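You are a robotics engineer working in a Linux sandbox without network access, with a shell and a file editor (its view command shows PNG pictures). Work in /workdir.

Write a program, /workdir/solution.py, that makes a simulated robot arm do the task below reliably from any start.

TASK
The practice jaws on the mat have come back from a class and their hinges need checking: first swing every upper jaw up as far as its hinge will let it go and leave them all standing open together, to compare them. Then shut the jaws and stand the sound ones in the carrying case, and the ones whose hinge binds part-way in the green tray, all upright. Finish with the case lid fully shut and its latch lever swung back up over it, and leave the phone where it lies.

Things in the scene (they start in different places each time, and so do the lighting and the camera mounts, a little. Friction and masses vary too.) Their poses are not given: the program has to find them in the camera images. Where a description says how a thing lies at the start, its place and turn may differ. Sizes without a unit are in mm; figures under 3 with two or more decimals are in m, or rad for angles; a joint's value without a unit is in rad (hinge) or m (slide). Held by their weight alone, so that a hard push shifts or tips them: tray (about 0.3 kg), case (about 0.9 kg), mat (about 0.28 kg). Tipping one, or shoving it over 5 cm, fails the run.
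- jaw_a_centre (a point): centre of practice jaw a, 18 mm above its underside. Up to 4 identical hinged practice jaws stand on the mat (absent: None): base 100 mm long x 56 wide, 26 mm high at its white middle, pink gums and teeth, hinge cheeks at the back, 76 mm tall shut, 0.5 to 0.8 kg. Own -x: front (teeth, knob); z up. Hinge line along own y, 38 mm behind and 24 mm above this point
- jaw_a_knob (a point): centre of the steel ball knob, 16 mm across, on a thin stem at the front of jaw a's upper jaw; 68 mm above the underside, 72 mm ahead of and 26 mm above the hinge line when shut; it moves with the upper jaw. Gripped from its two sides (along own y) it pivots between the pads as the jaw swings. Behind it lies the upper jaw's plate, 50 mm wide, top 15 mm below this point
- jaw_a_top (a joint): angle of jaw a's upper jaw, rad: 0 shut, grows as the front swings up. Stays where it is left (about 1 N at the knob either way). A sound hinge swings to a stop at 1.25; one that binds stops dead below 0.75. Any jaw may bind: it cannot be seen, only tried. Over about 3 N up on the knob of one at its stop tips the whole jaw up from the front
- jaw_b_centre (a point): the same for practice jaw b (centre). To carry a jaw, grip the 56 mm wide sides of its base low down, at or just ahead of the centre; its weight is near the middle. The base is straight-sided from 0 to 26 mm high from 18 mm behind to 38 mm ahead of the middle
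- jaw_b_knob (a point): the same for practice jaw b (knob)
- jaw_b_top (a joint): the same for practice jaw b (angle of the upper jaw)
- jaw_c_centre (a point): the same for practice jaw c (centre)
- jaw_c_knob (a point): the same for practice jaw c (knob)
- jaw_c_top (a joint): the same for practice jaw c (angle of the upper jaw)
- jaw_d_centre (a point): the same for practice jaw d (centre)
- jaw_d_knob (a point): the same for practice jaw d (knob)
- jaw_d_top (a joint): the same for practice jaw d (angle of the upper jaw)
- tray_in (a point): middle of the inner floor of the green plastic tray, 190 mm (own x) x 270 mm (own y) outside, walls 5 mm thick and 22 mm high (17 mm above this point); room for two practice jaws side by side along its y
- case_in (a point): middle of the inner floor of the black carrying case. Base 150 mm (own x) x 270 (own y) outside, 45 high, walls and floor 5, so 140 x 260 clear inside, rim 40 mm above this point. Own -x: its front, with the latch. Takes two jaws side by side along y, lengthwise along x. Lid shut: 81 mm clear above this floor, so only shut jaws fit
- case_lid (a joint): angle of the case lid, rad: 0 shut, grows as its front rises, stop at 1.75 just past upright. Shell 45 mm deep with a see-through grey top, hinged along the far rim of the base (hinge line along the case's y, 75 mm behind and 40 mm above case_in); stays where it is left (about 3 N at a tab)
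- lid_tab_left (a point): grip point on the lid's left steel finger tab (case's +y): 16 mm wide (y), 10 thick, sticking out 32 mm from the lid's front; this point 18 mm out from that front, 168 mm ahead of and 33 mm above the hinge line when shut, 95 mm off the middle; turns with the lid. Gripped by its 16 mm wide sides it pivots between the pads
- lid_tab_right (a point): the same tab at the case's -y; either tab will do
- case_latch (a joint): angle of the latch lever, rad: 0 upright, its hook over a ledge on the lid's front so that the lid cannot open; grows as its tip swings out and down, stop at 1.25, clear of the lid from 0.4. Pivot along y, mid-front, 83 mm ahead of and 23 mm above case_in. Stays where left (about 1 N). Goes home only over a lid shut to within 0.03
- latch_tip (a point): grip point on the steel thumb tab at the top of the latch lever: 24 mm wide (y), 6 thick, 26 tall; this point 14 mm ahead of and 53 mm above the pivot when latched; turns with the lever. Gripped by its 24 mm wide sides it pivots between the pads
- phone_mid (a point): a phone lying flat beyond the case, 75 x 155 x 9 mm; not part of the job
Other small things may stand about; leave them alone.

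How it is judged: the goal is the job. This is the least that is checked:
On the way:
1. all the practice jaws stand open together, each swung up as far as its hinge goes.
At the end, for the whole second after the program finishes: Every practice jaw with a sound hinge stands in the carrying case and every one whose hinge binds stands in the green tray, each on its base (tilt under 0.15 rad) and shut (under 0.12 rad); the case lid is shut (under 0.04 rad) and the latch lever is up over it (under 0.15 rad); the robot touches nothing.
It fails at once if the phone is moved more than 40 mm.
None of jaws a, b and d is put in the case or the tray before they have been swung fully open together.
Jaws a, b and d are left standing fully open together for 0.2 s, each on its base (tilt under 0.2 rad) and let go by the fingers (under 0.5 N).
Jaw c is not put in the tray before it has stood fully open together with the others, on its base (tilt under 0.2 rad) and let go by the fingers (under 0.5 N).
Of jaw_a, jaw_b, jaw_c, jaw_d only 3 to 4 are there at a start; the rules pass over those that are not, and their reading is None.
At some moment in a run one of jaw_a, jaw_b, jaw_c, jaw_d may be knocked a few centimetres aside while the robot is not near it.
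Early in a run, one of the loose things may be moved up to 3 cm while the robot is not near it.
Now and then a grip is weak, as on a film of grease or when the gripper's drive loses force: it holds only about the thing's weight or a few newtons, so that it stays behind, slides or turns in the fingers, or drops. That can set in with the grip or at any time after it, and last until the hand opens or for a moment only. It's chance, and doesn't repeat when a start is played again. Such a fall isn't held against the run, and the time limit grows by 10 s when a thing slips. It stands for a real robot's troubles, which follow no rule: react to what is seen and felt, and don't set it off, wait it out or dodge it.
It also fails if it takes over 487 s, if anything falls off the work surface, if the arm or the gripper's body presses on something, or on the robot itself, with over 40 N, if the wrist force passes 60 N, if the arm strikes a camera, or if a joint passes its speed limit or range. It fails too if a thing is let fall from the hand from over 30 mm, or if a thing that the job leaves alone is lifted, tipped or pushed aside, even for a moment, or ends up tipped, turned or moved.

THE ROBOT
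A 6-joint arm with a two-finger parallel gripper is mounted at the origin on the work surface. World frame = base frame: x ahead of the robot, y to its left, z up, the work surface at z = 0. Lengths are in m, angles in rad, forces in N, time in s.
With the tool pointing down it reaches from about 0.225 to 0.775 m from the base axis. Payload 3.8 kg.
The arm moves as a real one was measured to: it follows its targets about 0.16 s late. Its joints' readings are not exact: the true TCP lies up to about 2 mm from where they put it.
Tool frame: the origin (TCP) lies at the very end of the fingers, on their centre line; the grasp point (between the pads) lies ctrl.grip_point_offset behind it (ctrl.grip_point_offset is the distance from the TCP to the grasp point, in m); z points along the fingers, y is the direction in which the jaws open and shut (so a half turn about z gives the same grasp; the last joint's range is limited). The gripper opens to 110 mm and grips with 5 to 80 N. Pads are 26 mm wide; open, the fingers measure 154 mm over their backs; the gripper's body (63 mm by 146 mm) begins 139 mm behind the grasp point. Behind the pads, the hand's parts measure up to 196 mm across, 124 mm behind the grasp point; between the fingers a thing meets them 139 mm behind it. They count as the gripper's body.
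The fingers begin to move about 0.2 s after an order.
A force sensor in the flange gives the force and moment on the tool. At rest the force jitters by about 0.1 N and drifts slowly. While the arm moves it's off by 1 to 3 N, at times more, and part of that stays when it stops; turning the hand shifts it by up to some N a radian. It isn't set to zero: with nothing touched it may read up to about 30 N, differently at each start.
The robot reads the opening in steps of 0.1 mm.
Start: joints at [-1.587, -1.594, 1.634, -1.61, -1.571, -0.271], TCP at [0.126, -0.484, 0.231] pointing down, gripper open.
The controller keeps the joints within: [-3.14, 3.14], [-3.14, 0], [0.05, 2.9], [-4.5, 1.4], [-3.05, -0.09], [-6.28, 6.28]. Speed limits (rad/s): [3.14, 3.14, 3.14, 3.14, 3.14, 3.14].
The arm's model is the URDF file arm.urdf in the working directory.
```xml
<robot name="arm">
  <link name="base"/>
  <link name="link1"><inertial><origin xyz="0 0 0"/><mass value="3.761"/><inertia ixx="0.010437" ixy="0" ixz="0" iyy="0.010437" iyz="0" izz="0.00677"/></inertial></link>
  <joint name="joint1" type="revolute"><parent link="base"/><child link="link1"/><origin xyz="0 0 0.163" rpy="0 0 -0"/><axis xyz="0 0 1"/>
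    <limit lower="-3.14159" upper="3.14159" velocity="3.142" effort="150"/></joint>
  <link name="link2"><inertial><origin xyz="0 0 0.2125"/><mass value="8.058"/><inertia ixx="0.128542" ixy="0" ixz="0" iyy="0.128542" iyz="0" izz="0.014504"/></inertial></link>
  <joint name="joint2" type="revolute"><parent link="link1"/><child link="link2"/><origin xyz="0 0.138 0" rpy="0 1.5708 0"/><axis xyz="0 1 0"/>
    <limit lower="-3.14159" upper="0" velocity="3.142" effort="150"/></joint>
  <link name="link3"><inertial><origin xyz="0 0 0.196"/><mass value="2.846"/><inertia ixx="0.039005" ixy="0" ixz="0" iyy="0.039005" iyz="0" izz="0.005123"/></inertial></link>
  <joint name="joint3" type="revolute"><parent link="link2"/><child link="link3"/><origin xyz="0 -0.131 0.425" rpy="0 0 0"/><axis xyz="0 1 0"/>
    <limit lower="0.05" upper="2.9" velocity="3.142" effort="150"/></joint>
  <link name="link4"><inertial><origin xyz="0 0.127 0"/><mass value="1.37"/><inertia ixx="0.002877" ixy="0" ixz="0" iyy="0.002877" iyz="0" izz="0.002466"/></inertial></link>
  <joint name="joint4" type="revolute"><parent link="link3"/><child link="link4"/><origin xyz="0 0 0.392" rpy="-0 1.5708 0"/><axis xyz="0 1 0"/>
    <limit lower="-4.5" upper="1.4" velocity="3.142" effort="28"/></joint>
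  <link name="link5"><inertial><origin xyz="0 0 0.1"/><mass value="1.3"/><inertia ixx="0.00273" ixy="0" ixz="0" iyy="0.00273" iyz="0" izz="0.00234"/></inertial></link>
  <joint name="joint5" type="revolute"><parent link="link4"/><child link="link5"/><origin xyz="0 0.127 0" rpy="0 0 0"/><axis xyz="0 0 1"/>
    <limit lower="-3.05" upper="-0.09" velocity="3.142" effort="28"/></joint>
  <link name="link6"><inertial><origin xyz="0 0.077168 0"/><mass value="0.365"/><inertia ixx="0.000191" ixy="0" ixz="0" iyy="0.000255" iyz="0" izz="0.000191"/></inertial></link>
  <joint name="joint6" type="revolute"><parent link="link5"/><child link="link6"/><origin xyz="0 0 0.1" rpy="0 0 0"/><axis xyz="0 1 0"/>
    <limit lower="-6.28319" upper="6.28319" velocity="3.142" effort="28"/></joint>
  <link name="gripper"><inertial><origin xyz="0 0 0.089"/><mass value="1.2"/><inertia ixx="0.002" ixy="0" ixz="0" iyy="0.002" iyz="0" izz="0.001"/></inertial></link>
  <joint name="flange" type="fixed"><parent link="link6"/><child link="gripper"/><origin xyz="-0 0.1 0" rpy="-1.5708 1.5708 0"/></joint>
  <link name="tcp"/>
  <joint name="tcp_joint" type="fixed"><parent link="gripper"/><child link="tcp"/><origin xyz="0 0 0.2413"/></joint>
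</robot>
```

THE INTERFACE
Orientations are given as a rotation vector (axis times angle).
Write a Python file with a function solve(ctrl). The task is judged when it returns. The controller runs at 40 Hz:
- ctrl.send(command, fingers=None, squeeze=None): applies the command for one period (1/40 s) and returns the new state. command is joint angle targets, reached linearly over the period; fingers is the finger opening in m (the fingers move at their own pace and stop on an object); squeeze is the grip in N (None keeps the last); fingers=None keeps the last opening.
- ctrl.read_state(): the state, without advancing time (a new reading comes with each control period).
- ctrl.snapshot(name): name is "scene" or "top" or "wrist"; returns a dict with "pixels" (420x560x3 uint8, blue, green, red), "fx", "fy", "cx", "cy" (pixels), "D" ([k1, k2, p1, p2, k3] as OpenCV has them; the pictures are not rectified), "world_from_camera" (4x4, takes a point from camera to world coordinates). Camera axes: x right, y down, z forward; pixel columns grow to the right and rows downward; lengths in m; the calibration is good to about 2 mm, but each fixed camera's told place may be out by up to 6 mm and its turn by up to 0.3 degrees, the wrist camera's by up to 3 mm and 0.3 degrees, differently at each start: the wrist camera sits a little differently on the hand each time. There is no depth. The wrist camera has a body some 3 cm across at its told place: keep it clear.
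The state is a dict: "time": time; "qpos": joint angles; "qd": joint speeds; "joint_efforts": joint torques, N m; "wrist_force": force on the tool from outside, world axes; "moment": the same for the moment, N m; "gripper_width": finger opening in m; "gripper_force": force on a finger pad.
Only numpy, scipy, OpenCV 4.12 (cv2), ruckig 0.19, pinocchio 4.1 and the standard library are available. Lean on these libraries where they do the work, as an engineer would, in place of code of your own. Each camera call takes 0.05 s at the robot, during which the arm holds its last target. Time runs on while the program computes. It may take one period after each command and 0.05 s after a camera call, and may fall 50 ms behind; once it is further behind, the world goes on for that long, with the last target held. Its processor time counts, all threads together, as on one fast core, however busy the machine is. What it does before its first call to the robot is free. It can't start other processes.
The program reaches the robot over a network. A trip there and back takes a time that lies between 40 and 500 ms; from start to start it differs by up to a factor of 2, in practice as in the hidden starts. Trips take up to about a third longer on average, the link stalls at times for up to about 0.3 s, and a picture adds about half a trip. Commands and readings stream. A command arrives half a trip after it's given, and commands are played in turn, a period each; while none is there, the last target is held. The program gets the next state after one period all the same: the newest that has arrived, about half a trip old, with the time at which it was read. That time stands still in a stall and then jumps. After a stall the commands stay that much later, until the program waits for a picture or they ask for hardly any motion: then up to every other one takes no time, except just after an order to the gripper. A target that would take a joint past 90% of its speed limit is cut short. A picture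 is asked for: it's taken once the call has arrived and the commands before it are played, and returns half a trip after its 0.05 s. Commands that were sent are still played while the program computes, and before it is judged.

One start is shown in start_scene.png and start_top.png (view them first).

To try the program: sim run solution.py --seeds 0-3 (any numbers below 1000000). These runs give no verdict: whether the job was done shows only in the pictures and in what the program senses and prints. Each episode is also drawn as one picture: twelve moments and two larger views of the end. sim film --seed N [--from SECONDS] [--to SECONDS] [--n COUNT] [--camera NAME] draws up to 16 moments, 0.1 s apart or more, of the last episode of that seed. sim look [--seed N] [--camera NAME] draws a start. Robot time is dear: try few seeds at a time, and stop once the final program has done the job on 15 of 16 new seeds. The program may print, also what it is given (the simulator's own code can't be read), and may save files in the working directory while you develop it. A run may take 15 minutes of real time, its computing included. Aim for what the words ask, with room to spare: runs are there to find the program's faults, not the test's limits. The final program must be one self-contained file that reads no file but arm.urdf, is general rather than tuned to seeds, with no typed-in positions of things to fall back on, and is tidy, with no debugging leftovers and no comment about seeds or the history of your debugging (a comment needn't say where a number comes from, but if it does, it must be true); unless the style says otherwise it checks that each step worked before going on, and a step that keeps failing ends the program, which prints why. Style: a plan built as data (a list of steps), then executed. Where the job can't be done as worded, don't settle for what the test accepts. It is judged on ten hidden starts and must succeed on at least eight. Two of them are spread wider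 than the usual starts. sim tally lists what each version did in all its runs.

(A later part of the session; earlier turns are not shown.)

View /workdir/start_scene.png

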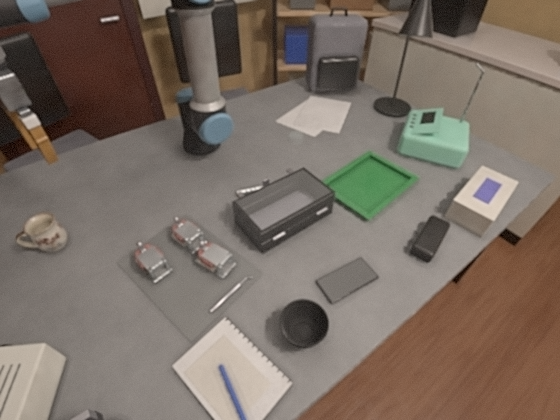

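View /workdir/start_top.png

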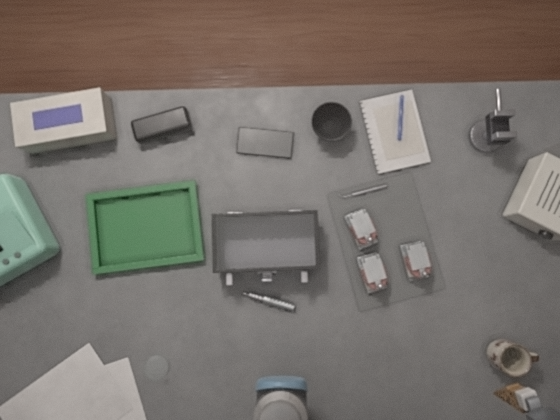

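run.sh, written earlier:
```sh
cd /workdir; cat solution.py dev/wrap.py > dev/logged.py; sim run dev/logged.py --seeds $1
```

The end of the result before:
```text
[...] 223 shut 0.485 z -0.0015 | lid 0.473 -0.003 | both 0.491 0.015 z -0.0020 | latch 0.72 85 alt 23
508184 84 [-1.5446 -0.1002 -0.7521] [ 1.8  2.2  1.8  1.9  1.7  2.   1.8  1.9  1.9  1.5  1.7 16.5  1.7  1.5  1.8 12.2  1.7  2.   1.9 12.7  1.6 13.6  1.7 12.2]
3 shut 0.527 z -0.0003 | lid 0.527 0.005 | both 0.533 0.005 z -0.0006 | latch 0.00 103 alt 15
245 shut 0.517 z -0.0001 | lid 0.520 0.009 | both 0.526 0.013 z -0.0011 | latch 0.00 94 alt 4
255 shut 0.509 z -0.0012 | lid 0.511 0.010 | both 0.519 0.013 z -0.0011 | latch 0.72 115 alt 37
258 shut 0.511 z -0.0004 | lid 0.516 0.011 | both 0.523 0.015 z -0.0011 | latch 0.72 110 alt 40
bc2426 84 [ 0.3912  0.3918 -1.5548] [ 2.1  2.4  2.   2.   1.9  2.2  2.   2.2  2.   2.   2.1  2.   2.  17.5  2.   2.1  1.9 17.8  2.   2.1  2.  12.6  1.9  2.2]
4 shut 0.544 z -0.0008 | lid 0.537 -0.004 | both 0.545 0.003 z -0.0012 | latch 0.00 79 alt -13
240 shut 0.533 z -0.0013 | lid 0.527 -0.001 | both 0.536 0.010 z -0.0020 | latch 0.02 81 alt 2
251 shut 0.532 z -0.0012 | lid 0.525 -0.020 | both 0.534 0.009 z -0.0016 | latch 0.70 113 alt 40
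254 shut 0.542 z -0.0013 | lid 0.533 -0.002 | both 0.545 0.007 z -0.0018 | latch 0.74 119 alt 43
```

```bash
cd /workdir; PYTHONPATH=dev python3 - <<'E'
from ed import *
import ed
i=ed.s.index('# ---------------------------------------------------------------------------- the job')
ed.s=ed.s[:i]+'''# ---------------------------------------------------------------------------- the job

CAMERA_IN_HAND = np.array([0.069, 0.0, 0.221])
MAT_TOP, FLOOR_TOP = 0.002, 0.005
JAW_WIDTH = 0.056
JAW_CLEARING = 0.072       # finger opening that passes the gums
CARRYING_SQUEEZE = 18.0    # holds a jaw well, and lets it slide before the wrist force grows large
SOUND_STOP, BINDS_BELOW, JAW_SHUT = 1.25, 0.75, 0.07
FEELING_PITCH = -0.5       # leaning so, the fingers lie across the knob's path and the moments show its resistance
LID_OPEN, LID_RAISED, LID_AJAR = 1.70, 0.15, 0.055
LATCH_OPEN, LATCH_CLEAR, LATCH_HOME = 0.75, 0.5, 0.09


@dataclass
class Jaw:
    name: str
    pose: np.ndarray
    measured: bool = False     # the pose is from a stereo pair, and the hand has not touched the jaw since
    felt_stop: float = None    # the hand's angle when it last let go of the knob, if the hinge bore on a stop
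    stop: float = None         # the angle at which the upper jaw was then seen to stand

    @property
    def binds(self):
        return self.stop < (SOUND_STOP + BINDS_BELOW) / 2


def tilt_of(pose):
    return np.hypot(pose[PITCH], pose[ROLL])


def apart(pose, other):
    return np.linalg.norm(pose[:2] - other[:2])


def jaw_by_colour(view, guess, reach=0.05):
    """Find a jaw roughly, by its pink gums, within `reach` of a guess.  Returns (score, pose)."""
    match = partial(view.match_colour, JAW, view.pink)
    angles = np.arange(0, 1.3, 0.125)
    _, pose = match(variants(guess, TOP, angles), reach)
    score, pose = match(variants(pose, YAW, pose[YAW] + np.arange(-5, 6) * 0.1), 0.02)
    if score < 0.75:
        _, pose = match([turned for top in {0.0, guess[TOP]}
                         for turned in variants(changed(guess, TOP, top), YAW, np.arange(-15, 16) * 0.2)], reach)
    _, pose = match(variants(pose, TOP, angles), 0.02)
    return match(variants(pose, YAW, pose[YAW] + np.arange(-2, 3) * 0.04), 0.02)


def jaw_by_edges(views, rough, expected, hiding):
    """Fit a roughly found jaw.  A wider angle looks like a place further back, so several angles are tried."""
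    def best_fit(starts, spread):
        return max((fit(views, JAW, start, spread, hiding) for start in starts), key=lambda found: found[0])

    def placed(pose):
        return views[0].match_colour(JAW, views[0].pink, [pose], 0.015, 1)[1]

    starts = map(placed, variants(rough, TOP, np.unique(np.clip(rough[TOP] + np.arange(-2, 3) * 0.08, 0, SOUND_STOP))))
    spread = {X: 3 * MM, Y: 3 * MM, YAW: 0.06, TOP: 0.06}
    _, pose = best_fit([*starts, expected if apart(expected, rough) < 0.015 else rough], spread)
    score, pose = best_fit([pose], {X: MM, Y: MM, YAW: 0.02, TOP: 0.02})

    starts = [pose]
    if score < 0.46:    # it may be resting on a rim
        for pitch, roll in ((0.17, 0), (-0.17, 0), (0, 0.3), (0, -0.3), (0.12, 0.2), (-0.12, 0.2), (0.12, -0.2),
                            (-0.12, -0.2)):
            lifted = changed(pose, TOP, expected[TOP]) + make_pose([0, 0, 0.05 * abs(pitch) + 0.028 * abs(roll)])
            starts.append(placed(changed(changed(lifted, PITCH, pitch), ROLL, roll)))
    spread = {**spread, Z: 3 * MM, PITCH: 0.06, ROLL: 0.06, TOP: 0.02}
    tilted_score, tilted = best_fit([best_fit(starts, spread)[1]], spread)
    return (tilted_score, tilted) if tilt_of(tilted) > 0.1 and tilted_score > score + 0.03 else (score, pose)


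def jaw_spots(view):
    """Rough poses of the jaws that the top camera may be seeing within the arm's reach."""
    spots = []
    for points in view.blobs(view.pink, 0.04, 7):
        centre = points.mean(axis=0)
        if centre[X] > 0.2 and np.hypot(*centre[:2]) < 0.83:
            guess = make_pose([centre[X] + 0.015, centre[Y], MAT_TOP])
            score, pose = view.match_colour(JAW, view.pink, variants(guess, YAW, np.arange(-4, 5) * 0.2), 0.04, 1)
            if score > 0.25 and all(apart(pose, spot) > 0.055 for spot in spots):
                spots.append(pose)
    return spots


def tray_in(view):
    for points in view.blobs(view.green, 0.02, 3):
        centre, sides, degrees = cv2.minAreaRect(points[:, :2].astype(np.float32))
        if np.abs(np.sort(sides) - [0.222, 0.302]).max() < 0.025:
            yaw = np.radians(degrees) + (np.pi / 2 if sides[0] > sides[1] else 0)
            return make_pose([*centre, 0], wrap(2 * yaw) / 2)
    return None


def case_in(view):
    """Rough pose of the shut case in the top camera's picture, with its front towards the robot."""
    middle = make_pose([0.5, 0, 0])    # of the arm's reach
    _, case = view.match_edges(CASE, variants(middle, YAW, np.arange(-14, 15) * 0.05), 0.28)
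    return view.match_edges(CASE, variants(case, YAW, case[YAW] + np.arange(-3, 4) * 0.02), 0.03)[1]


class Scene:
    """What is known of the things, and the looks that bring it up to date."""

    def __init__(self, arm):
        self.arm = arm
        self.jaws, self.case, self.tray = [], None, None

    @property
    def lid_raised(self):
        return self.case is None or self.case[LID] > LID_RAISED

    def container_of(self, pose):
        """The case or the tray, if this point is over its floor."""
        for container, half_depth in ((self.case, 0.07), (self.tray, 0.09)):
            x, y, _ = np.abs(to_own(container, pose[:3]))
            if x < half_depth and y < 0.13:
                return container
        return None

    def others(self, jaw):
        return [other.pose for other in self.jaws if other is not jaw]

    def meets_lid(self, hands, opening):
        """Whether the hand, with a jaw in it, comes near the raised lid in any of these poses."""
        points = CASE.edge_points(self.case, UP)[0]
        points = points[points[:, Z] > 0.055]
        boxes = [((-0.05, -0.03, -0.01), (0.055, 0.03, 0.075)),                                   # the jaw
                 ((-0.013, -opening / 2 - 0.022, 0), (0.013, opening / 2 + 0.022, 0.14)),         # fingers
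                 ((-0.032, -opening / 2 - 0.043, 0.14), (0.032, opening / 2 + 0.043, 0.25)),      # body
                 ((0.03, -0.015, 0.205), (0.085, 0.015, 0.25))]                                   # camera
        return self.lid_raised and any(
            np.all((own > np.array(low) - 0.012) & (own < np.array(high) + 0.012), axis=1).any()
            for own in (to_own(hand, points) for hand in hands) for low, high in boxes)

    def go(self, goal):
        """Take the empty hand to the goal, over the open jaws, and over the lid if that is in the way."""
        start = changed(self.arm.target, Z, max(self.arm.target[Z], 0.165))
        way = np.linspace(start, changed(goal, Z, max(goal[Z], 0.165)), 25)
        self.arm.travel(goal, 0.27 if self.meets_lid(way, FULLY_OPEN) else 0.165)

    def look_from(self, pose, camera_x, height, pitch, side):
        """One of a stereo pair of wrist pictures, taken above the point `camera_x` along a thing's x axis."""
        goal = make_pose([pose[X], pose[Y], height], pose[YAW], pitch)
        goal[:2] += (rotation_of(pose) @ [camera_x, side * 0.075, 0] - rotation_of(goal) @ CAMERA_IN_HAND)[:2]
        if self.meets_lid([goal], FULLY_OPEN):
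            goal[Z] = 0.27
        self.go(goal)
        self.arm.fingers(FULLY_OPEN)
        return self.arm.wrist_view()

    def sides_of(self, pose):
        """The two sides of a thing, the hand's side first."""
        return (1, -1) if to_own(pose, self.arm.target[:3])[Y] > 0 else (-1, 1)

    def top_view(self, away_from=None):
        """A picture from the top camera, if need be with the arm swung to the side away from a thing."""
        if away_from is not None:
            self.go(make_pose([0.25, -0.4 * np.sign(away_from[Y]), 0.27]))
            self.arm.wait(0.3)
        return View(self.arm.ctrl.snapshot("top"))

    def survey(self):
        """Find everything from above, then make sure of the case and of each jaw from close by."""
        if self.tray is not None:
            self.arm.travel(self.arm.start, 0.27)
        view = self.top_view()
        self.tray, spots = tray_in(view), jaw_spots(view)
        if self.tray is None:
            raise StepFailed("the tray was not found")
        view.ignore(to_world(self.tray, TRAY_OUTLINE.corners))
        self.case, self.jaws = case_in(view), []
        self.look_at_case()
        for spot in sorted(spots, key=lambda pose: pose[X]):
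            jaw = Jaw(f"jaw {len(self.jaws) + 1}", spot)
            if self.find_jaw(jaw):
                self.jaws.append(jaw)
        if len(self.jaws) < len(spots) and len(self.jaws) < 4:    # one may have been moved meanwhile
            for spot in jaw_spots(self.top_view(away_from=spots[0])):
                jaw = Jaw(f"jaw {len(self.jaws) + 1}", spot)
                if all(apart(spot, other) > 0.05 for other in self.others(jaw)) and self.find_jaw(jaw):
                    self.jaws.append(jaw)
        if not 3 <= len(self.jaws) <= 4:
            raise StepFailed(f"{len(self.jaws)} jaws were found")

    def look_at_tray(self):
        tray = tray_in(self.top_view())
        self.tray = self.tray if tray is None else tray

    def look_at_case(self):
        for _ in range(3):
            raised = self.lid_raised
            stance = (0.04, 0.27, 0.0) if raised else (-0.11, 0.23, -0.17)
            views = [self.look_from(self.case, *stance, side) for side in self.sides_of(self.case)]
            yaws = self.case[YAW] + np.arange(-5, 6) * 0.025
            lids = np.arange(0, 1.76, 0.05) if raised else np.arange(0, 0.3, 0.04)
            _, pose = views[0].match_edges(CASE, variants(self.case, YAW, yaws), 0.045)
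            _, pose = views[0].match_edges(CASE, variants(pose, LID, lids), 0.02)
            score, pose = fit(views, CASE, pose, {X: 3 * MM, Y: 3 * MM, YAW: 0.02, LID: 0.03})
            if pose[LID] < LID_AJAR:
                score, pose = fit(views, CASE, changed(pose, LID, 0), {X: 3 * MM, Y: MM, Z: 2 * MM, YAW: 0.01})
                pose[Z] = np.clip(pose[Z], -3 * MM, 3 * MM)
            if score < 0.4:
                self.case[LID] = LID_OPEN
                continue
            if not raised:    # the latch's angle shows only from in front
                pose = max(variants(pose, LATCH, np.arange(0, 1.26, 0.02)),
                           key=lambda latched: evidence(views, LEVER, latched, [(CASE, latched)]))
            moved = apart(pose, self.case)
            self.case[:] = pose
            if moved < 0.025 and self.lid_raised == raised:
                return
        raise StepFailed("the case was not seen clearly")

    def find_jaw(self, jaw):
        """Look for a jaw near where it was last known to be, and update its pose.  False if it is not there."""
        guess = jaw.pose
        for _ in range(3):
            floor = MAT_TOP if self.container_of(guess) is None else FLOOR_TOP
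            guess = changed(make_pose([guess[X], guess[Y], floor], guess[YAW]), TOP, guess[TOP])
            hiding = [(JAW, other) for other in self.others(jaw) if 0.07 < apart(guess, other) < 0.14]
            near, far = self.sides_of(guess)
            view = self.look_from(guess, -0.025, 0.165, 0.0, near)
            score, rough = jaw_by_colour(view, guess)
            if score < 0.45 or any(apart(rough, other) < 0.04 for other in self.others(jaw)):
                break
            if jaw.measured and apart(rough, jaw.pose) < 0.008:
                edges, seen = fit([view], JAW, jaw.pose, {X: 2 * MM, Y: 2 * MM, YAW: 0.03, TOP: 0.03}, hiding)
                if edges > 0.42 and np.all(np.abs(seen - jaw.pose)[[X, Y, YAW, TOP]] < [2 * MM, 2 * MM, 0.02, 0.04]):
                    return True
            jaw.measured = False
            if apart(rough, guess) < 0.025 and abs(wrap(rough[YAW] - guess[YAW])) < 0.35:
                views = [view, self.look_from(guess, -0.025, 0.165, 0.0, far)]
                edges, rough = jaw_by_edges(views, rough, guess, hiding)
                if edges > 0.4:
                    jaw.pose, jaw.measured = rough, True
                    return True
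            guess = rough
        jaw.measured = False
        return False

    def look_at_jaw(self, jaw):
        if self.find_jaw(jaw):
            return
        for spot in sorted(jaw_spots(self.top_view(away_from=jaw.pose)), key=partial(apart, jaw.pose)):
            found = Jaw(jaw.name, changed(spot, TOP, jaw.pose[TOP]))
            known, jaw.pose = jaw.pose, found.pose
            if all(apart(spot, other) > 0.05 for other in self.others(jaw)) and self.find_jaw(jaw):
                return
            jaw.pose = known
        raise StepFailed(f"{jaw.name} was not found standing on its base")


class Job:
    """The checks and the actions that the plan is made of."""

    def __init__(self, ctrl):
        self.arm = Arm(ctrl)
        self.scene = Scene(self.arm)
        self.case_touched = True     # since the last look at it
        self.lid_pressed = False     # the lid was felt to go home, and the latch has not been tried since

    # ------------------------------------------------------------------ checks

    def surveyed(self):
        return 3 <= len(self.scene.jaws) <= 4

    def stands_open(self, jaw):
        """The stop counts as found if it was felt, and the jaw is seen to stand at that angle, a likely one."""
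        self.scene.look_at_jaw(jaw)
        angle, felt, jaw.felt_stop = jaw.pose[TOP], jaw.felt_stop, None
        if felt is not None and abs(angle - felt) < 0.08 and not BINDS_BELOW + 0.07 < angle < SOUND_STOP - 0.06:
            jaw.stop = angle
        return jaw.stop is not None and angle > jaw.stop - 0.045 and tilt_of(jaw.pose) == 0

    def is_shut(self, jaw):
        self.scene.look_at_jaw(jaw)
        return jaw.pose[TOP] < JAW_SHUT

    def home_of(self, jaw):
        return self.scene.tray if jaw.binds else self.scene.case

    def is_stowed(self, jaw):
        return self.is_shut(jaw) and tilt_of(jaw.pose) == 0 and self.scene.container_of(jaw.pose) is self.home_of(jaw)

    def seen_case(self):
        """The case's pose, looked at anew unless the hand is still where it last looked from."""
        if self.case_touched or self.arm.target[PITCH] == 0:
            self.scene.look_at_case()
            self.case_touched = False
        return self.scene.case

    def latch_is_open(self):
        return self.seen_case()[LATCH] > LATCH_CLEAR

    def lid_is_open(self):
        return self.seen_case()[LID] > LID_OPEN - 0.12

    def lid_is_shut(self):
        return self.seen_case()[LID] == 0 and self.lid_pressed

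    def is_latched(self):
        case = self.seen_case()
        return case[LID] == 0 and case[LATCH] < LATCH_HOME

    def is_clear(self):
        self.arm.settle()
        return self.arm.now.hand[Z] > 0.2 and self.arm.now.pad_force < 0.5

    # ------------------------------------------------------------------ hinges

    def take(self, hinge, pose, pitch=0.0):
        swing = Swing(self.arm, hinge, pose, pitch)
        self.arm.fingers(swing.opening)
        self.scene.go(swing.above_handle())
        swing.grip()
        return swing

    def take_knob(self, jaw, pitch=0.0):
        jaw.measured = False
        return self.take(KNOB, changed(jaw.pose, TOP, np.clip(jaw.pose[TOP], 0, SOUND_STOP)), pitch)

    def open_jaw(self, jaw):
        """Swing the upper jaw up until its stop is felt, and let go while it bears on the stop."""
        arm, swing = self.arm, self.take_knob(jaw, FEELING_PITCH)
        if swing.angle > 0.2:    # take a run-up, in which to feel the free hinge
            swing.turn(swing.angle - 0.2, 0.5)
            arm.settle(0.1)
        start, friction = swing.angle, []

        def threshold():
            """Above the free hinge's resistance, and more so where that rests on the noisier readings."""
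            doubt = abs(KNOB.opening_direction(swing.pose, swing.angle) @ swing.backwards)
            return np.median(friction[-60:]) + 0.55 + 0.7 * doubt if len(friction) > 12 else 3.0

        def blocked():
            resistance = swing.resistance(arm.recent(0.1))
            if resistance > threshold():
                return True
            if resistance > 0.4 and swing.angle_at(arm.now) > start + 0.03:
                friction.append(resistance)
            return False

        last_stretch = SOUND_STOP - 0.06
        while swing.angle < last_stretch - 0.01 and swing.turn(last_stretch, 0.16, blocked):
            # The readings come late, so the hand has overshot: lower the jaw back on to its base.
            swing.turn(min(swing.angle_at(arm.recent(0.1)[0]) + 0.025, swing.angle), 0.2)
            if swing.steady_resistance() > threshold() or swing.turn(swing.angle + 0.12, 0.05, blocked):
                break
        else:
            swing.turn(SOUND_STOP + 0.2, 0.06, blocked)
        swing.steady_resistance()
        bore_on_stop = swing.let_go() > np.clip(threshold() - 0.2, 1.5, 2.3)
        jaw.pose[TOP] = min(swing.angle, SOUND_STOP)
        jaw.felt_stop = jaw.pose[TOP] if bore_on_stop else None

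    def shut_jaw(self, jaw):
        swing = self.take_knob(jaw)
        swing.press_home(0.7, 0.045)
        swing.let_go()
        jaw.pose[TOP] = 0.0

    def take_case_part(self, hinge):
        self.case_touched = True
        return self.take(hinge, self.scene.case)

    def take_lid(self):
        case = self.scene.case
        swing = self.take_case_part(min(LID_TABS, key=lambda tab: np.hypot(*tab.handle_at(case, LID_OPEN)[:2])))
        case[LID] = LID_OPEN    # to be kept clear of, should the swing fail
        return swing

    def open_latch(self):
        swing = self.take_case_part(LATCH_TAB)
        swing.turn(LATCH_OPEN, 0.8)
        swing.let_go()

    def open_lid(self):
        if not self.scene.lid_raised and self.scene.case[LATCH] < LATCH_CLEAR:
            return self.open_latch()
        swing = self.take_lid()
        swing.turn(LID_OPEN, 0.5)
        swing.let_go()

    def shut_lid(self):
        if not self.scene.lid_raised and self.scene.case[LATCH] < LATCH_CLEAR:
            return self.open_latch()
        swing = self.take_lid()
        self.lid_pressed = swing.press_home(0.5, 0.018)
        swing.let_go()
        self.scene.case[LID] = 0.0

    def shut_latch(self):
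        """The latch goes home only over a shut lid, so before a second try the lid is pressed down again."""
        if not self.lid_pressed or self.scene.case[LID] > 0:
            return self.shut_lid()
        swing = self.take_case_part(LATCH_TAB)
        self.lid_pressed = False
        swing.press_home(0.7, 0.06)
        swing.let_go()

    # ------------------------------------------------------------------ carrying

    def free_place(self, jaw):
        """A pose for the jaw in its container; the far places are filled first."""
        scene, home = self.scene, self.home_of(jaw)
        fellows = [other for other in scene.jaws if other is not jaw and other.binds == jaw.binds]
        taken = [to_own(home, other[:3])[Y] for other in scene.others(jaw) if scene.container_of(other) is home]
        slots = [-0.058, 0.058] if len(fellows) < 2 else [-0.08, 0.0, 0.08]
        slots.sort(key=lambda y: -abs(y - to_own(home, jaw.pose[:3])[Y]))
        for y in slots + [-0.08, 0.08]:
            if all(abs(y - other) > 0.076 for other in taken):
                return make_pose(to_world(home, np.array([0, y, FLOOR_TOP])), home[YAW])
        raise StepFailed(f"there is no room for {jaw.name}")

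    def obstacles(self, jaw):
        """The things a carried jaw must pass over: (pose, lowest x and y, highest x and y, height)."""
        case = self.scene.case
        return [(case, (-0.075, -0.135), (0.075, 0.135), 0.047), (case, (-0.145, -0.02), (-0.075, 0.02), 0.072),
                *((other, (-0.05, -0.03), (0.05, 0.03), 0.082) for other in self.scene.others(jaw))]

    def height_near(self, jaw, points, margin):
        """Height of the tallest thing within `margin` of the points; the tray's rim is the least."""
        return max([0.025] + [height for pose, low, high, height in self.obstacles(jaw)
                              for own in [to_own(pose, points)[:, :2]]
                              if np.all((own > np.array(low) - margin) & (own < np.array(high) + margin), axis=1).any()])

    def way_between(self, jaw, pick, put):
        """Waypoints for the hand with the jaw in it: each leg as low as it can be, and in front of the lid."""
        def legs_through(*stops):
            outline = np.array([(x, y, 0) for x in (-0.05, 0, 0.055) for y in (-0.045, 0, 0.045)])
            way = []
            for start, end in zip(stops, stops[1:]):
                swept = np.vstack([to_world(hand, outline) for hand in np.linspace(start, end, 40)])
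                height = self.height_near(jaw, swept, 0.01) + 0.028
                way += [changed(start, Z, height), changed(end, Z, height)]
            return way

        def forward(hand):
            behind = to_own(self.scene.case, hand[:3])[X]
            return [hand - make_pose(behind * rotation_of(self.scene.case)[:, 0])] if behind > 0.005 else []

        start = changed(changed(pick, PITCH, put[PITCH]), ROLL, 0)
        way = legs_through(start, put)
        if self.scene.meets_lid(np.linspace(*way, 60), JAW_WIDTH):
            way = legs_through(start, *forward(start), *forward(put), put)
        return way

    def grips_for(self, jaw, place, crowded):
        """Hand poses to pick the jaw up and to put it down, leaning if the hand must keep clear of the lid."""
        for lean in (0.0, -0.2, -0.35, 0.2, -0.5, 0.35):
            grip = np.array([-3 * MM, 0, (12 if crowded else 6) * MM + 0.013 * abs(lean)])
            pick, put = (np.r_[to_world(pose, grip), pose[YAW], pose[PITCH] + lean, pose[ROLL], 0, 0]
                         for pose in (jaw.pose, place))
            columns = [hand + make_pose([0, 0, z]) for hand in (pick, put) for z in np.arange(0, 0.2, 0.02)]
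            if not self.scene.meets_lid(columns, JAW_CLEARING):
                return pick, put, grip
        raise StepFailed(f"the lid is in the way of {jaw.name}")

    def sag_in_hand(self, grip):
        """How much lower than planned the held jaw's lowest corner hangs; None if it is not seen to be held."""
        view, hand = self.arm.wrist_view(), self.arm.now.hand
        planned = make_pose(to_world(changed(hand, PITCH, 0), -grip), hand[YAW])
        starts = [planned + make_pose([0, 0, -drop], pitch=pitch) for drop in (0, 0.012) for pitch in (0, -0.2, 0.2)]
        _, pose = view.match_edges(JAW, starts, 0.012, blur=1.0)
        score, pose = fit([view], JAW, pose, {X: 3 * MM, Y: MM, Z: 4 * MM, YAW: 0.02, PITCH: 0.08})
        if score < 0.38 or not self.arm.holds(JAW_WIDTH):
            return None
        return max(0.0, planned[Z] - to_world(pose, JAW.parts[0].corners)[:, Z].min() - 3 * MM)

    def lower_by_feel(self, hand, speed):
        arm = self.arm
        arm.settle(0.15)
        free = arm.recent(0.2)
        arm.move(hand, speed=speed, acceleration=0.4, abort=lambda: load(arm.recent(0.08), free, 0)[Z] > 11)

    def set_down(self, height, sag):
        """Lower whatever is still held until it lands, with the fingertips no lower than `height`, and let go."""
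        arm = self.arm
        if arm.now.width > 5 * MM:
            self.lower_by_feel(changed(arm.target, Z, min(height + (sag or 0), arm.target[Z])), 0.025)
            arm.wait(0.15)
        arm.release(JAW_CLEARING)

    def pick_up(self, jaw, pick, grip, crowded):
        """Grip the jaw's base and lift it a little; put it back if the grip is seen or felt to be weak."""
        arm, backwards = self.arm, rotation_of(jaw.pose)[:, 2]
        jaw.measured = False
        arm.fingers(JAW_CLEARING - (6 * MM if crowded else 0))
        self.scene.go(pick + make_pose(0.09 * backwards))
        arm.move(pick + make_pose(0.035 * backwards * crowded), speed=0.12, acceleration=0.6)
        if crowded:
            self.lower_by_feel(pick, 0.015)
        arm.grip(JAW_WIDTH, CARRYING_SQUEEZE)
        arm.move(changed(pick, Z, pick[Z] + 0.014), speed=0.08, acceleration=0.5)
        if tilt_of(jaw.pose) == 0:
            sag = self.sag_in_hand(grip)
            if sag is None or sag > 4 * MM or arm.now.pad_force < CARRYING_SQUEEZE / 2:
                self.set_down(pick[Z], sag)
                raise StepFailed("the grip on the jaw was weak")

    def stow(self, jaw):
        if jaw.pose[TOP] >= JAW_SHUT and tilt_of(jaw.pose) == 0:
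            return self.shut_jaw(jaw)
        arm = self.arm
        if jaw.binds and abs(jaw.pose[Y] - self.scene.tray[Y]) > 0.4:    # the arm does not hide the tray
            self.scene.look_at_tray()
        finger_backs = to_world(jaw.pose, np.array([(x, y, 0) for x in (-0.016, 0.01) for y in (-0.052, 0.052)]))
        crowded = self.height_near(jaw, finger_backs, 0.002) > 0.03
        pick, put, grip = self.grips_for(jaw, self.free_place(jaw), crowded)
        way = self.way_between(jaw, pick, put)
        self.pick_up(jaw, pick, grip, crowded)

        def lost():
            return arm.now.width < 0.04

        sag = None
        if arm.move(*way, speed=0.35, acceleration=1.0, abort=lost):
            if arm.holds(JAW_WIDTH):
                arm.move(changed(put, Z, put[Z] + 0.03), speed=0.15, acceleration=0.8)
            sag = self.sag_in_hand(grip)
        slipped = lost()
        hand = next((r.hand for r in reversed(arm.readings) if r.width > 0.04), pick)
        jaw.pose = make_pose([hand[X], hand[Y], MAT_TOP], hand[YAW])
        self.set_down(put[Z], sag)
        if slipped:
            raise StepFailed("the jaw slipped out of the fingers")

    # ------------------------------------------------------------------ for all jaws, and the end

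    def holds_for_all(self, check):
        """Check every jaw, going from each to the nearest one left."""
        left = list(self.scene.jaws)
        while left:
            left.sort(key=lambda jaw: -apart(jaw.pose, self.arm.target))
            if not check(left.pop()):
                return False
        return True

    def mend_all(self, check, action):
        for jaw in self.scene.jaws:
            if not check(jaw):
                action(jaw)

    def withdraw(self):
        """Let go of anything held and lift the hand clear."""
        arm = self.arm
        arm.settle()
        arm.release(np.clip(arm.now.width + 0.012, 0.036, FULLY_OPEN))
        arm.move(changed(arm.target, Z, max(arm.target[Z], 0.27 if self.scene.lid_raised else 0.21)))


# ---------------------------------------------------------------------------- the plan

Step = namedtuple("Step", "name check action needed", defaults=(lambda: True,))
TRIES = 5


def make_plan(job):
    """The jaws are opened from the back row forwards and shut the other way, clear of their open neighbours."""
    def for_each(jaws, name, check, action, needed=lambda jaw: True):
        return [Step(name.format(jaw.name), partial(check, jaw), partial(action, jaw), partial(needed, jaw))
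                for jaw in jaws]

    def for_all(name, check, action):
        return Step(name, partial(job.holds_for_all, check), partial(job.mend_all, check, action))

    jaws = job.scene.jaws
    backwards = sum(rotation_of(jaw.pose)[:, 0] for jaw in jaws)
    from_front = sorted(jaws, key=lambda jaw: jaw.pose[:3] @ backwards)
    from_case = sorted(jaws, key=lambda jaw: abs(jaw.pose[Y] - job.scene.case[Y]))
    return [
        *for_each(from_front[::-1], "swing {} up to its stop", job.stands_open, job.open_jaw),
        for_all("have all jaws stand open together", job.stands_open, job.open_jaw),
        *for_each(from_front, "shut {}", job.is_shut, job.shut_jaw),
        Step("open the latch", job.latch_is_open, job.open_latch),
        Step("open the lid", job.lid_is_open, job.open_lid),
        *for_each(from_case, "stand {} in the tray", job.is_stowed, job.stow, lambda jaw: jaw.binds),
        *for_each(from_case, "stand {} in the case", job.is_stowed, job.stow, lambda jaw: not jaw.binds),
        for_all("have all jaws stand shut in their places", job.is_stowed, job.stow),
        Step("shut the lid", job.lid_is_shut, job.shut_lid),
        Step("swing the latch up", job.is_latched, job.shut_latch),
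        Step("withdraw the hand", job.is_clear, job.withdraw),
    ]


def execute(job, plan):
    """Repeat each needed step's action until its check holds.  False, after saying why, if one keeps failing."""
    for step in plan:
        if not step.needed():
            continue
        reason = "its check never held"
        for tries_left in range(TRIES, -1, -1):
            try:
                if step.check():
                    print(f"{job.arm.now.time:5.1f} s  done: {step.name}")
                    break
                if tries_left:
                    step.action()
            except StepFailed as failure:
                reason = str(failure)
                print(f"{job.arm.now.time:5.1f} s  trouble: {step.name}: {reason}")
                job.withdraw()
        else:
            print(f"Giving up: could not {step.name}: {reason}")
            job.withdraw()
            return False
    return True


def solve(ctrl):
    job = Job(ctrl)
    survey = Step("find the case, the tray and the jaws", job.surveyed, job.scene.survey)
    if execute(job, [survey]) and execute(job, make_plan(job)):
        print("Finished: " + ", ".join(f"{jaw.name} {'binds' if jaw.binds else 'is sound'} ({jaw.stop:.2f} rad)"
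                                       for jaw in job.scene.jaws))
'''
rep('''            found = Jaw(jaw.name, changed(spot, TOP, jaw.pose[TOP]))
            known, jaw.pose = jaw.pose, found.pose
''','''            known, jaw.pose = jaw.pose, changed(spot, TOP, jaw.pose[TOP])
''')
span('    def take(self, height)','    def angle_at','''    def above_handle(self):
        return self.hand_at(self.angle) + make_pose(0.03 * UP)

    def grip(self):
        self.arm.move(self.hand_at(self.angle), speed=0.1, acceleration=0.6)
        self.free = self.arm.grip(self.hinge.width, self.SQUEEZE)

''')
rep('''        self.angle, self.free = pose[hinge.index], None
''','''        self.angle, self.opening, self.free = pose[hinge.index], hinge.width + 0.02, None
''')
rep('self.arm.release(self.hinge.width + 0.02)','self.arm.release(self.opening)')
span('    def press_home','    def let_go','''    def press_home(self, speed, overshoot):
        """Swing shut, and on in steps of `overshoot`.  Returns whether the part was felt to go home."""
        for steps in (1, 2, 3):
            self.turn(-steps * overshoot, speed)
            if self.steady_resistance() < -4.0:
                return True
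        return False

''')
span('    def rise(self','    def travel','')
rep('        self.target = self.now.hand\n','        self.start = self.target = self.now.hand\n')
rep('''        self.wait(0.4)
        view = View''','''        self.wait(0.45)
        view = View''')
save()
w=open('dev/wrap.py').read()
w=w.replace("_trace(Job, 'look_at_case'","_trace(Scene, 'look_at_case'").replace("_trace(Job, 'survey'","_trace(Scene, 'survey'")
w=w.replace("_tk = Swing.take","_tk = Swing.grip").replace("def _take(s, h):\n    _tk(s, h)","def _take(s):\n    _tk(s)").replace("Swing.take = _take","Swing.grip = _take")
w=w.replace("""    del _LOG['ev'][n:-1]; del _LOG['fits'][k:-1]; _LOG['ev'][-1] = (_LOG['ev'][-1][0], _LOG['ev'][-1][1] + '  ' + alts)""","""    last = _LOG['fits'][-1]
    del _LOG['ev'][n:]; del _LOG['fits'][k:]; _ev('stereo ' + _ff(views[-1], r, JAW) + '  ' + alts + ' tilt %.2f:%.2f' % (tilt_of(last[3]), last[2]))""")
w=w.replace("_pr = print","""_trace(Job, 'grips_for', lambda s, r, *a: f'crowded {a[2]} pick {r[0][:6]} put {r[1][:6]}')
_trace(Job, 'way_between', lambda s, r, *a: str([w[:3].round(3).tolist() for w in r]))
_pr = print""")
w=w.replace("    finally: _pk.dump(_LOG, open(name, 'wb'))","""    finally:
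        for p in _LOG['shots']: p['pixels'] = cv2.imencode('.jpg', p['pixels'], [cv2.IMWRITE_JPEG_QUALITY, 98, cv2.IMWRITE_JPEG_SAMPLING_FACTOR, cv2.IMWRITE_JPEG_SAMPLING_FACTOR_444])[1]
        _pk.dump(_LOG, open(name, 'wb'))""")
open('dev/wrap.py','w').write(w)
E
cat >> dev/vt.py <<'E'
def loadrun(r):
    L=pickle.load(open('data/run_%s.pkl'%r,'rb'))
    for p in L['shots']:
        if p['pixels'].ndim<3:p['pixels']=cv2.imdecode(p['pixels'],1)
    return L
E
sed -i "s/^L=pickle.load.*/L=loadrun(sys.argv[1])/" dev/show.py
cat > dev/t8.py <<'E'
import sys,time;sys.path.insert(0,'dev');sys.path.insert(0,'.')
from vt import *
from solution import *
from multiprocessing import Pool
s=pickle.load(open(glob.glob('data/survey*')[0],'rb'))
class A:pass
def one(f):
    im=cv2.imread(f.strip());view=View({**s[1],'pixels':im});tray=tray_in(view);sp=jaw_spots(view)
    view.ignore(to_world(tray, TRAY_OUTLINE.corners));case=case_in(view)
    for m,p in[(CASE,case),(Model([TRAY_OUTLINE],6),tray)]+[(JAW,x) for x in sp]:
        px,_,_,se=View({**s[1],'pixels':im}).visible_edges(m,p)
        for u in px[se].round().astype(int)[::3]:im[u[1],u[0]]=0,255,255
    j=Job.__new__(Job);j.scene=Scene(None);j.scene.case=changed(case,LID,1.69);j.scene.tray=tray;j.scene.jaws=[Jaw('j',p) for p in sp];out=[]
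    for jaw in j.scene.jaws:
        fb=to_world(jaw.pose, np.array([(x, y, 0) for x in (-0.016, 0.01) for y in (-0.052, 0.052)]));cr=j.height_near(jaw,fb,.002)>.03
        for home in(case,tray):
          for y in(-.058,.058):
            try:
                pick,put,g=j.grips_for(jaw,make_pose(to_world(home,np.array([0,y,.005])),home[YAW]),cr);w=j.way_between(jaw,pick,put)
                bad=any(j.scene.meets_lid(np.linspace(a,b,40),JAW_WIDTH) for a,b in zip(w,w[1:]))
                out.append('%s%g/%d%s'%('C'*cr,pick[PITCH],len(w)//2,'!'*bad))
            except StepFailed as e:out.append('FAIL')
    return im[110:400,60:500],'%d r %.2f case %s %s'%(len(sp),max(np.hypot(*p[:2]) for p in sp),case[[0,1,3]],' '.join(sorted(set(out))))
if __name__=='__main__':
    R=Pool(4).map(one,list(open('looks.txt')))
    for i,r in enumerate(R):print(i+10,r[1])
    cv2.imwrite('m.png',sheet([r[0] for r in R],5,.9))
E
python3 dev/t8.py
```

View /workdir/m.png

```text
10 3 r 0.67 case [ 0.6301 -0.0163  0.05  ] 0/1
11 4 r 0.65 case [ 0.5642 -0.0703  0.03  ] 0/1
12 4 r 0.66 case [ 0.5171 -0.137  -0.08  ] 0/1 0/2
13 3 r 0.62 case [ 0.5905 -0.0472 -0.08  ] 0/1
14 4 r 0.72 case [ 0.5744 -0.1042  0.    ] 0/1 0/2
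15 3 r 0.68 case [ 0.5824 -0.0783  0.    ] 0/1
16 4 r 0.60 case [ 0.5145 -0.1369 -0.07  ] 0/1 0/2 0/3
17 3 r 0.68 case [ 0.6407 -0.0138 -0.1   ] 0/1
18 4 r 0.70 case [ 0.5457 -0.1167  0.05  ] 0/1 0/2 0/3
19 4 r 0.65 case [ 0.5823 -0.0991 -0.04  ] 0/1
20 4 r 0.68 case [ 0.6443  0.122  -0.05  ] 0/1
21 4 r 0.68 case [0.6356 0.015  0.1   ] 0/1
22 4 r 0.69 case [ 0.5409 -0.0649  0.    ] 0/1 0/2
23 3 r 0.64 case [ 0.5548  0.0645 -0.12  ] 0/1 0/2
24 4 r 0.69 case [ 0.6408 -0.0085  0.05  ] 0/1
25 3 r 0.64 case [0.5968 0.0983 0.    ] 0/1
26 4 r 0.65 case [0.5782 0.0619 0.07  ] 0/1
27 3 r 0.66 case [0.5518 0.0153 0.05  ] 0/1
28 4 r 0.68 case [0.5496 0.0645 0.05  ] 0/1 0/2
29 4 r 0.69 case [ 0.5384 -0.0416  0.1   ] 0/1
30 3 r 0.68 case [ 0.5433 -0.0856  0.1   ] 0/1
31 4 r 0.70 case [0.6145 0.0098 0.02  ] 0/1
32 4 r 0.69 case [0.5624 0.0386 0.03  ] 0/1
33 4 r 0.67 case [ 0.582  -0.1459 -0.1   ] 0/1
34 3 r 0.68 case [ 0.5644 -0.0522  0.02  ] 0/1
35 4 r 0.65 case [ 0.625  -0.0006  0.1   ] 0/1
36 4 r 0.67 case [0.6386 0.0594 0.02  ] 0/1
37 4 r 0.66 case [ 0.5355 -0.0959 -0.03  ] 0/1 0/2
38 4 r 0.70 case [0.56   0.0645 0.02  ] 0/1
39 4 r 0.68 case [ 0.5823 -0.1043 -0.05  ] 0/1
```

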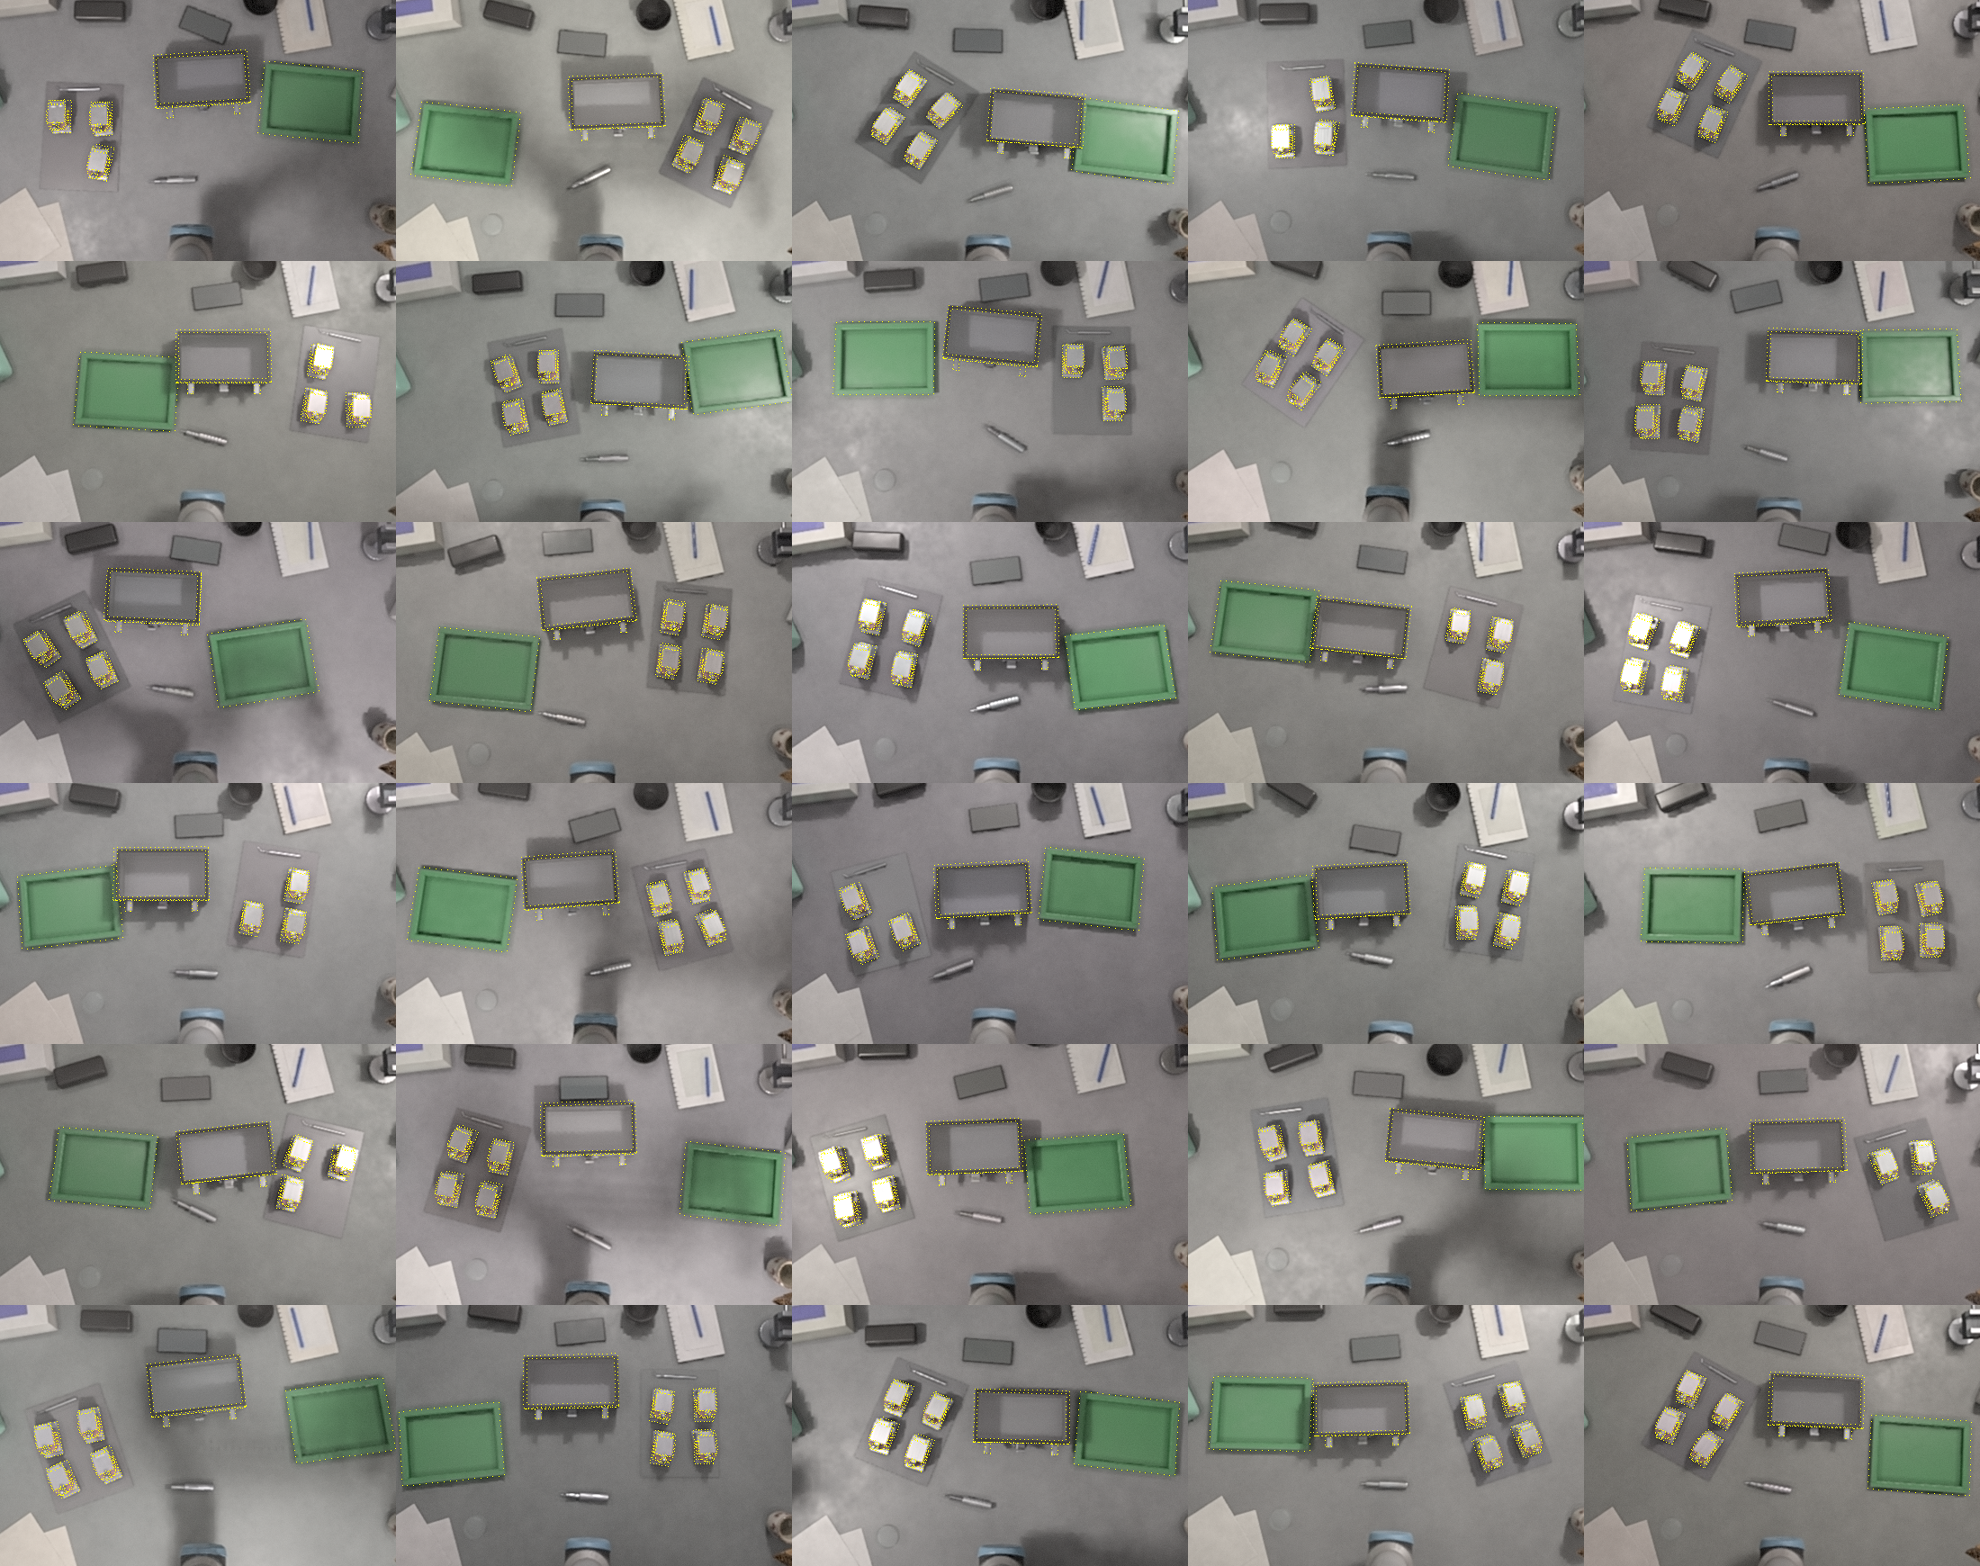

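```bash
cd /workdir; PYTHONPATH=dev python3 - <<'E'
from ed import *
rep('''        self.case_touched = True     # since the last look at it
''','''        self.looked_from = None      # where the hand was after the last look at the case
''')
rep('''        if self.case_touched or self.arm.target[PITCH] == 0:
            self.scene.look_at_case()
            self.case_touched = False
''','''        if not np.array_equal(self.arm.target, self.looked_from):
            self.scene.look_at_case()
            self.looked_from = self.arm.target
''')
rep('''    def take_case_part(self, hinge):
        self.case_touched = True
        return self.take(hinge, self.scene.case)

''','')
import ed
ed.s=ed.s.replace('self.take_case_part(LATCH_TAB)','self.take(LATCH_TAB, self.scene.case)')
rep('self.take_case_part(min(LID_TABS, key=lambda tab: np.hypot(*tab.handle_at(case, LID_OPEN)[:2])))','self.take(min(LID_TABS, key=lambda tab: np.hypot(*tab.handle_at(case, LID_OPEN)[:2])), case)')
save()
w=open('dev/wrap.py').read()
w=w.replace("_solve = solve","import time as _tm\n_W = dict(send=0., snap=0.)\n_solve = solve")
w=w.replace("        st = s.c.send(q, **k);","        t = _tm.time(); st = s.c.send(q, **k); _W['send'] += _tm.time() - t;")
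w=w.replace("        p = s.c.snapshot(n);","        t = _tm.time(); p = s.c.snapshot(n); _W['snap'] += _tm.time() - t;")
w=w.replace("    try: _solve","    t0 = _tm.time()\n    try: _solve")
w=w.replace("    finally:\n","    finally:\n        _pr('wall %.0f send %.0f (%d) snap %.0f (%d) cpu %.0f' % (_tm.time() - t0, _W['send'], len(_LOG['states']), _W['snap'], len(_LOG['shots']), _tm.process_time()))\n")
open('dev/wrap.py','w').write(w)
E
time sh dev/run.sh 16
```

```text
seed 16: ran (314.14 s, 8.48 s of it while the program computed)
  peaks (forces smoothed over 0.04 s; joint_speed as a share of its limit): {'wrist_N': 9.94, 'joint_speed': 0.5}
  printed:
    data/run_adee0b.pkl
    Finished: jaw 1 is sound (1.24 rad), jaw 2 is sound (1.24 rad), jaw 3 binds (0.62 rad), jaw 4 binds (0.44 rad)
    wall 731 send 576 (10315) snap 112 (83) cpu 51
seed 16 drawn, picture: /workdir/pics/film_12_16.png
1 run

real	12m22.475s
user	0m0.067s
sys	0m0.024s
```

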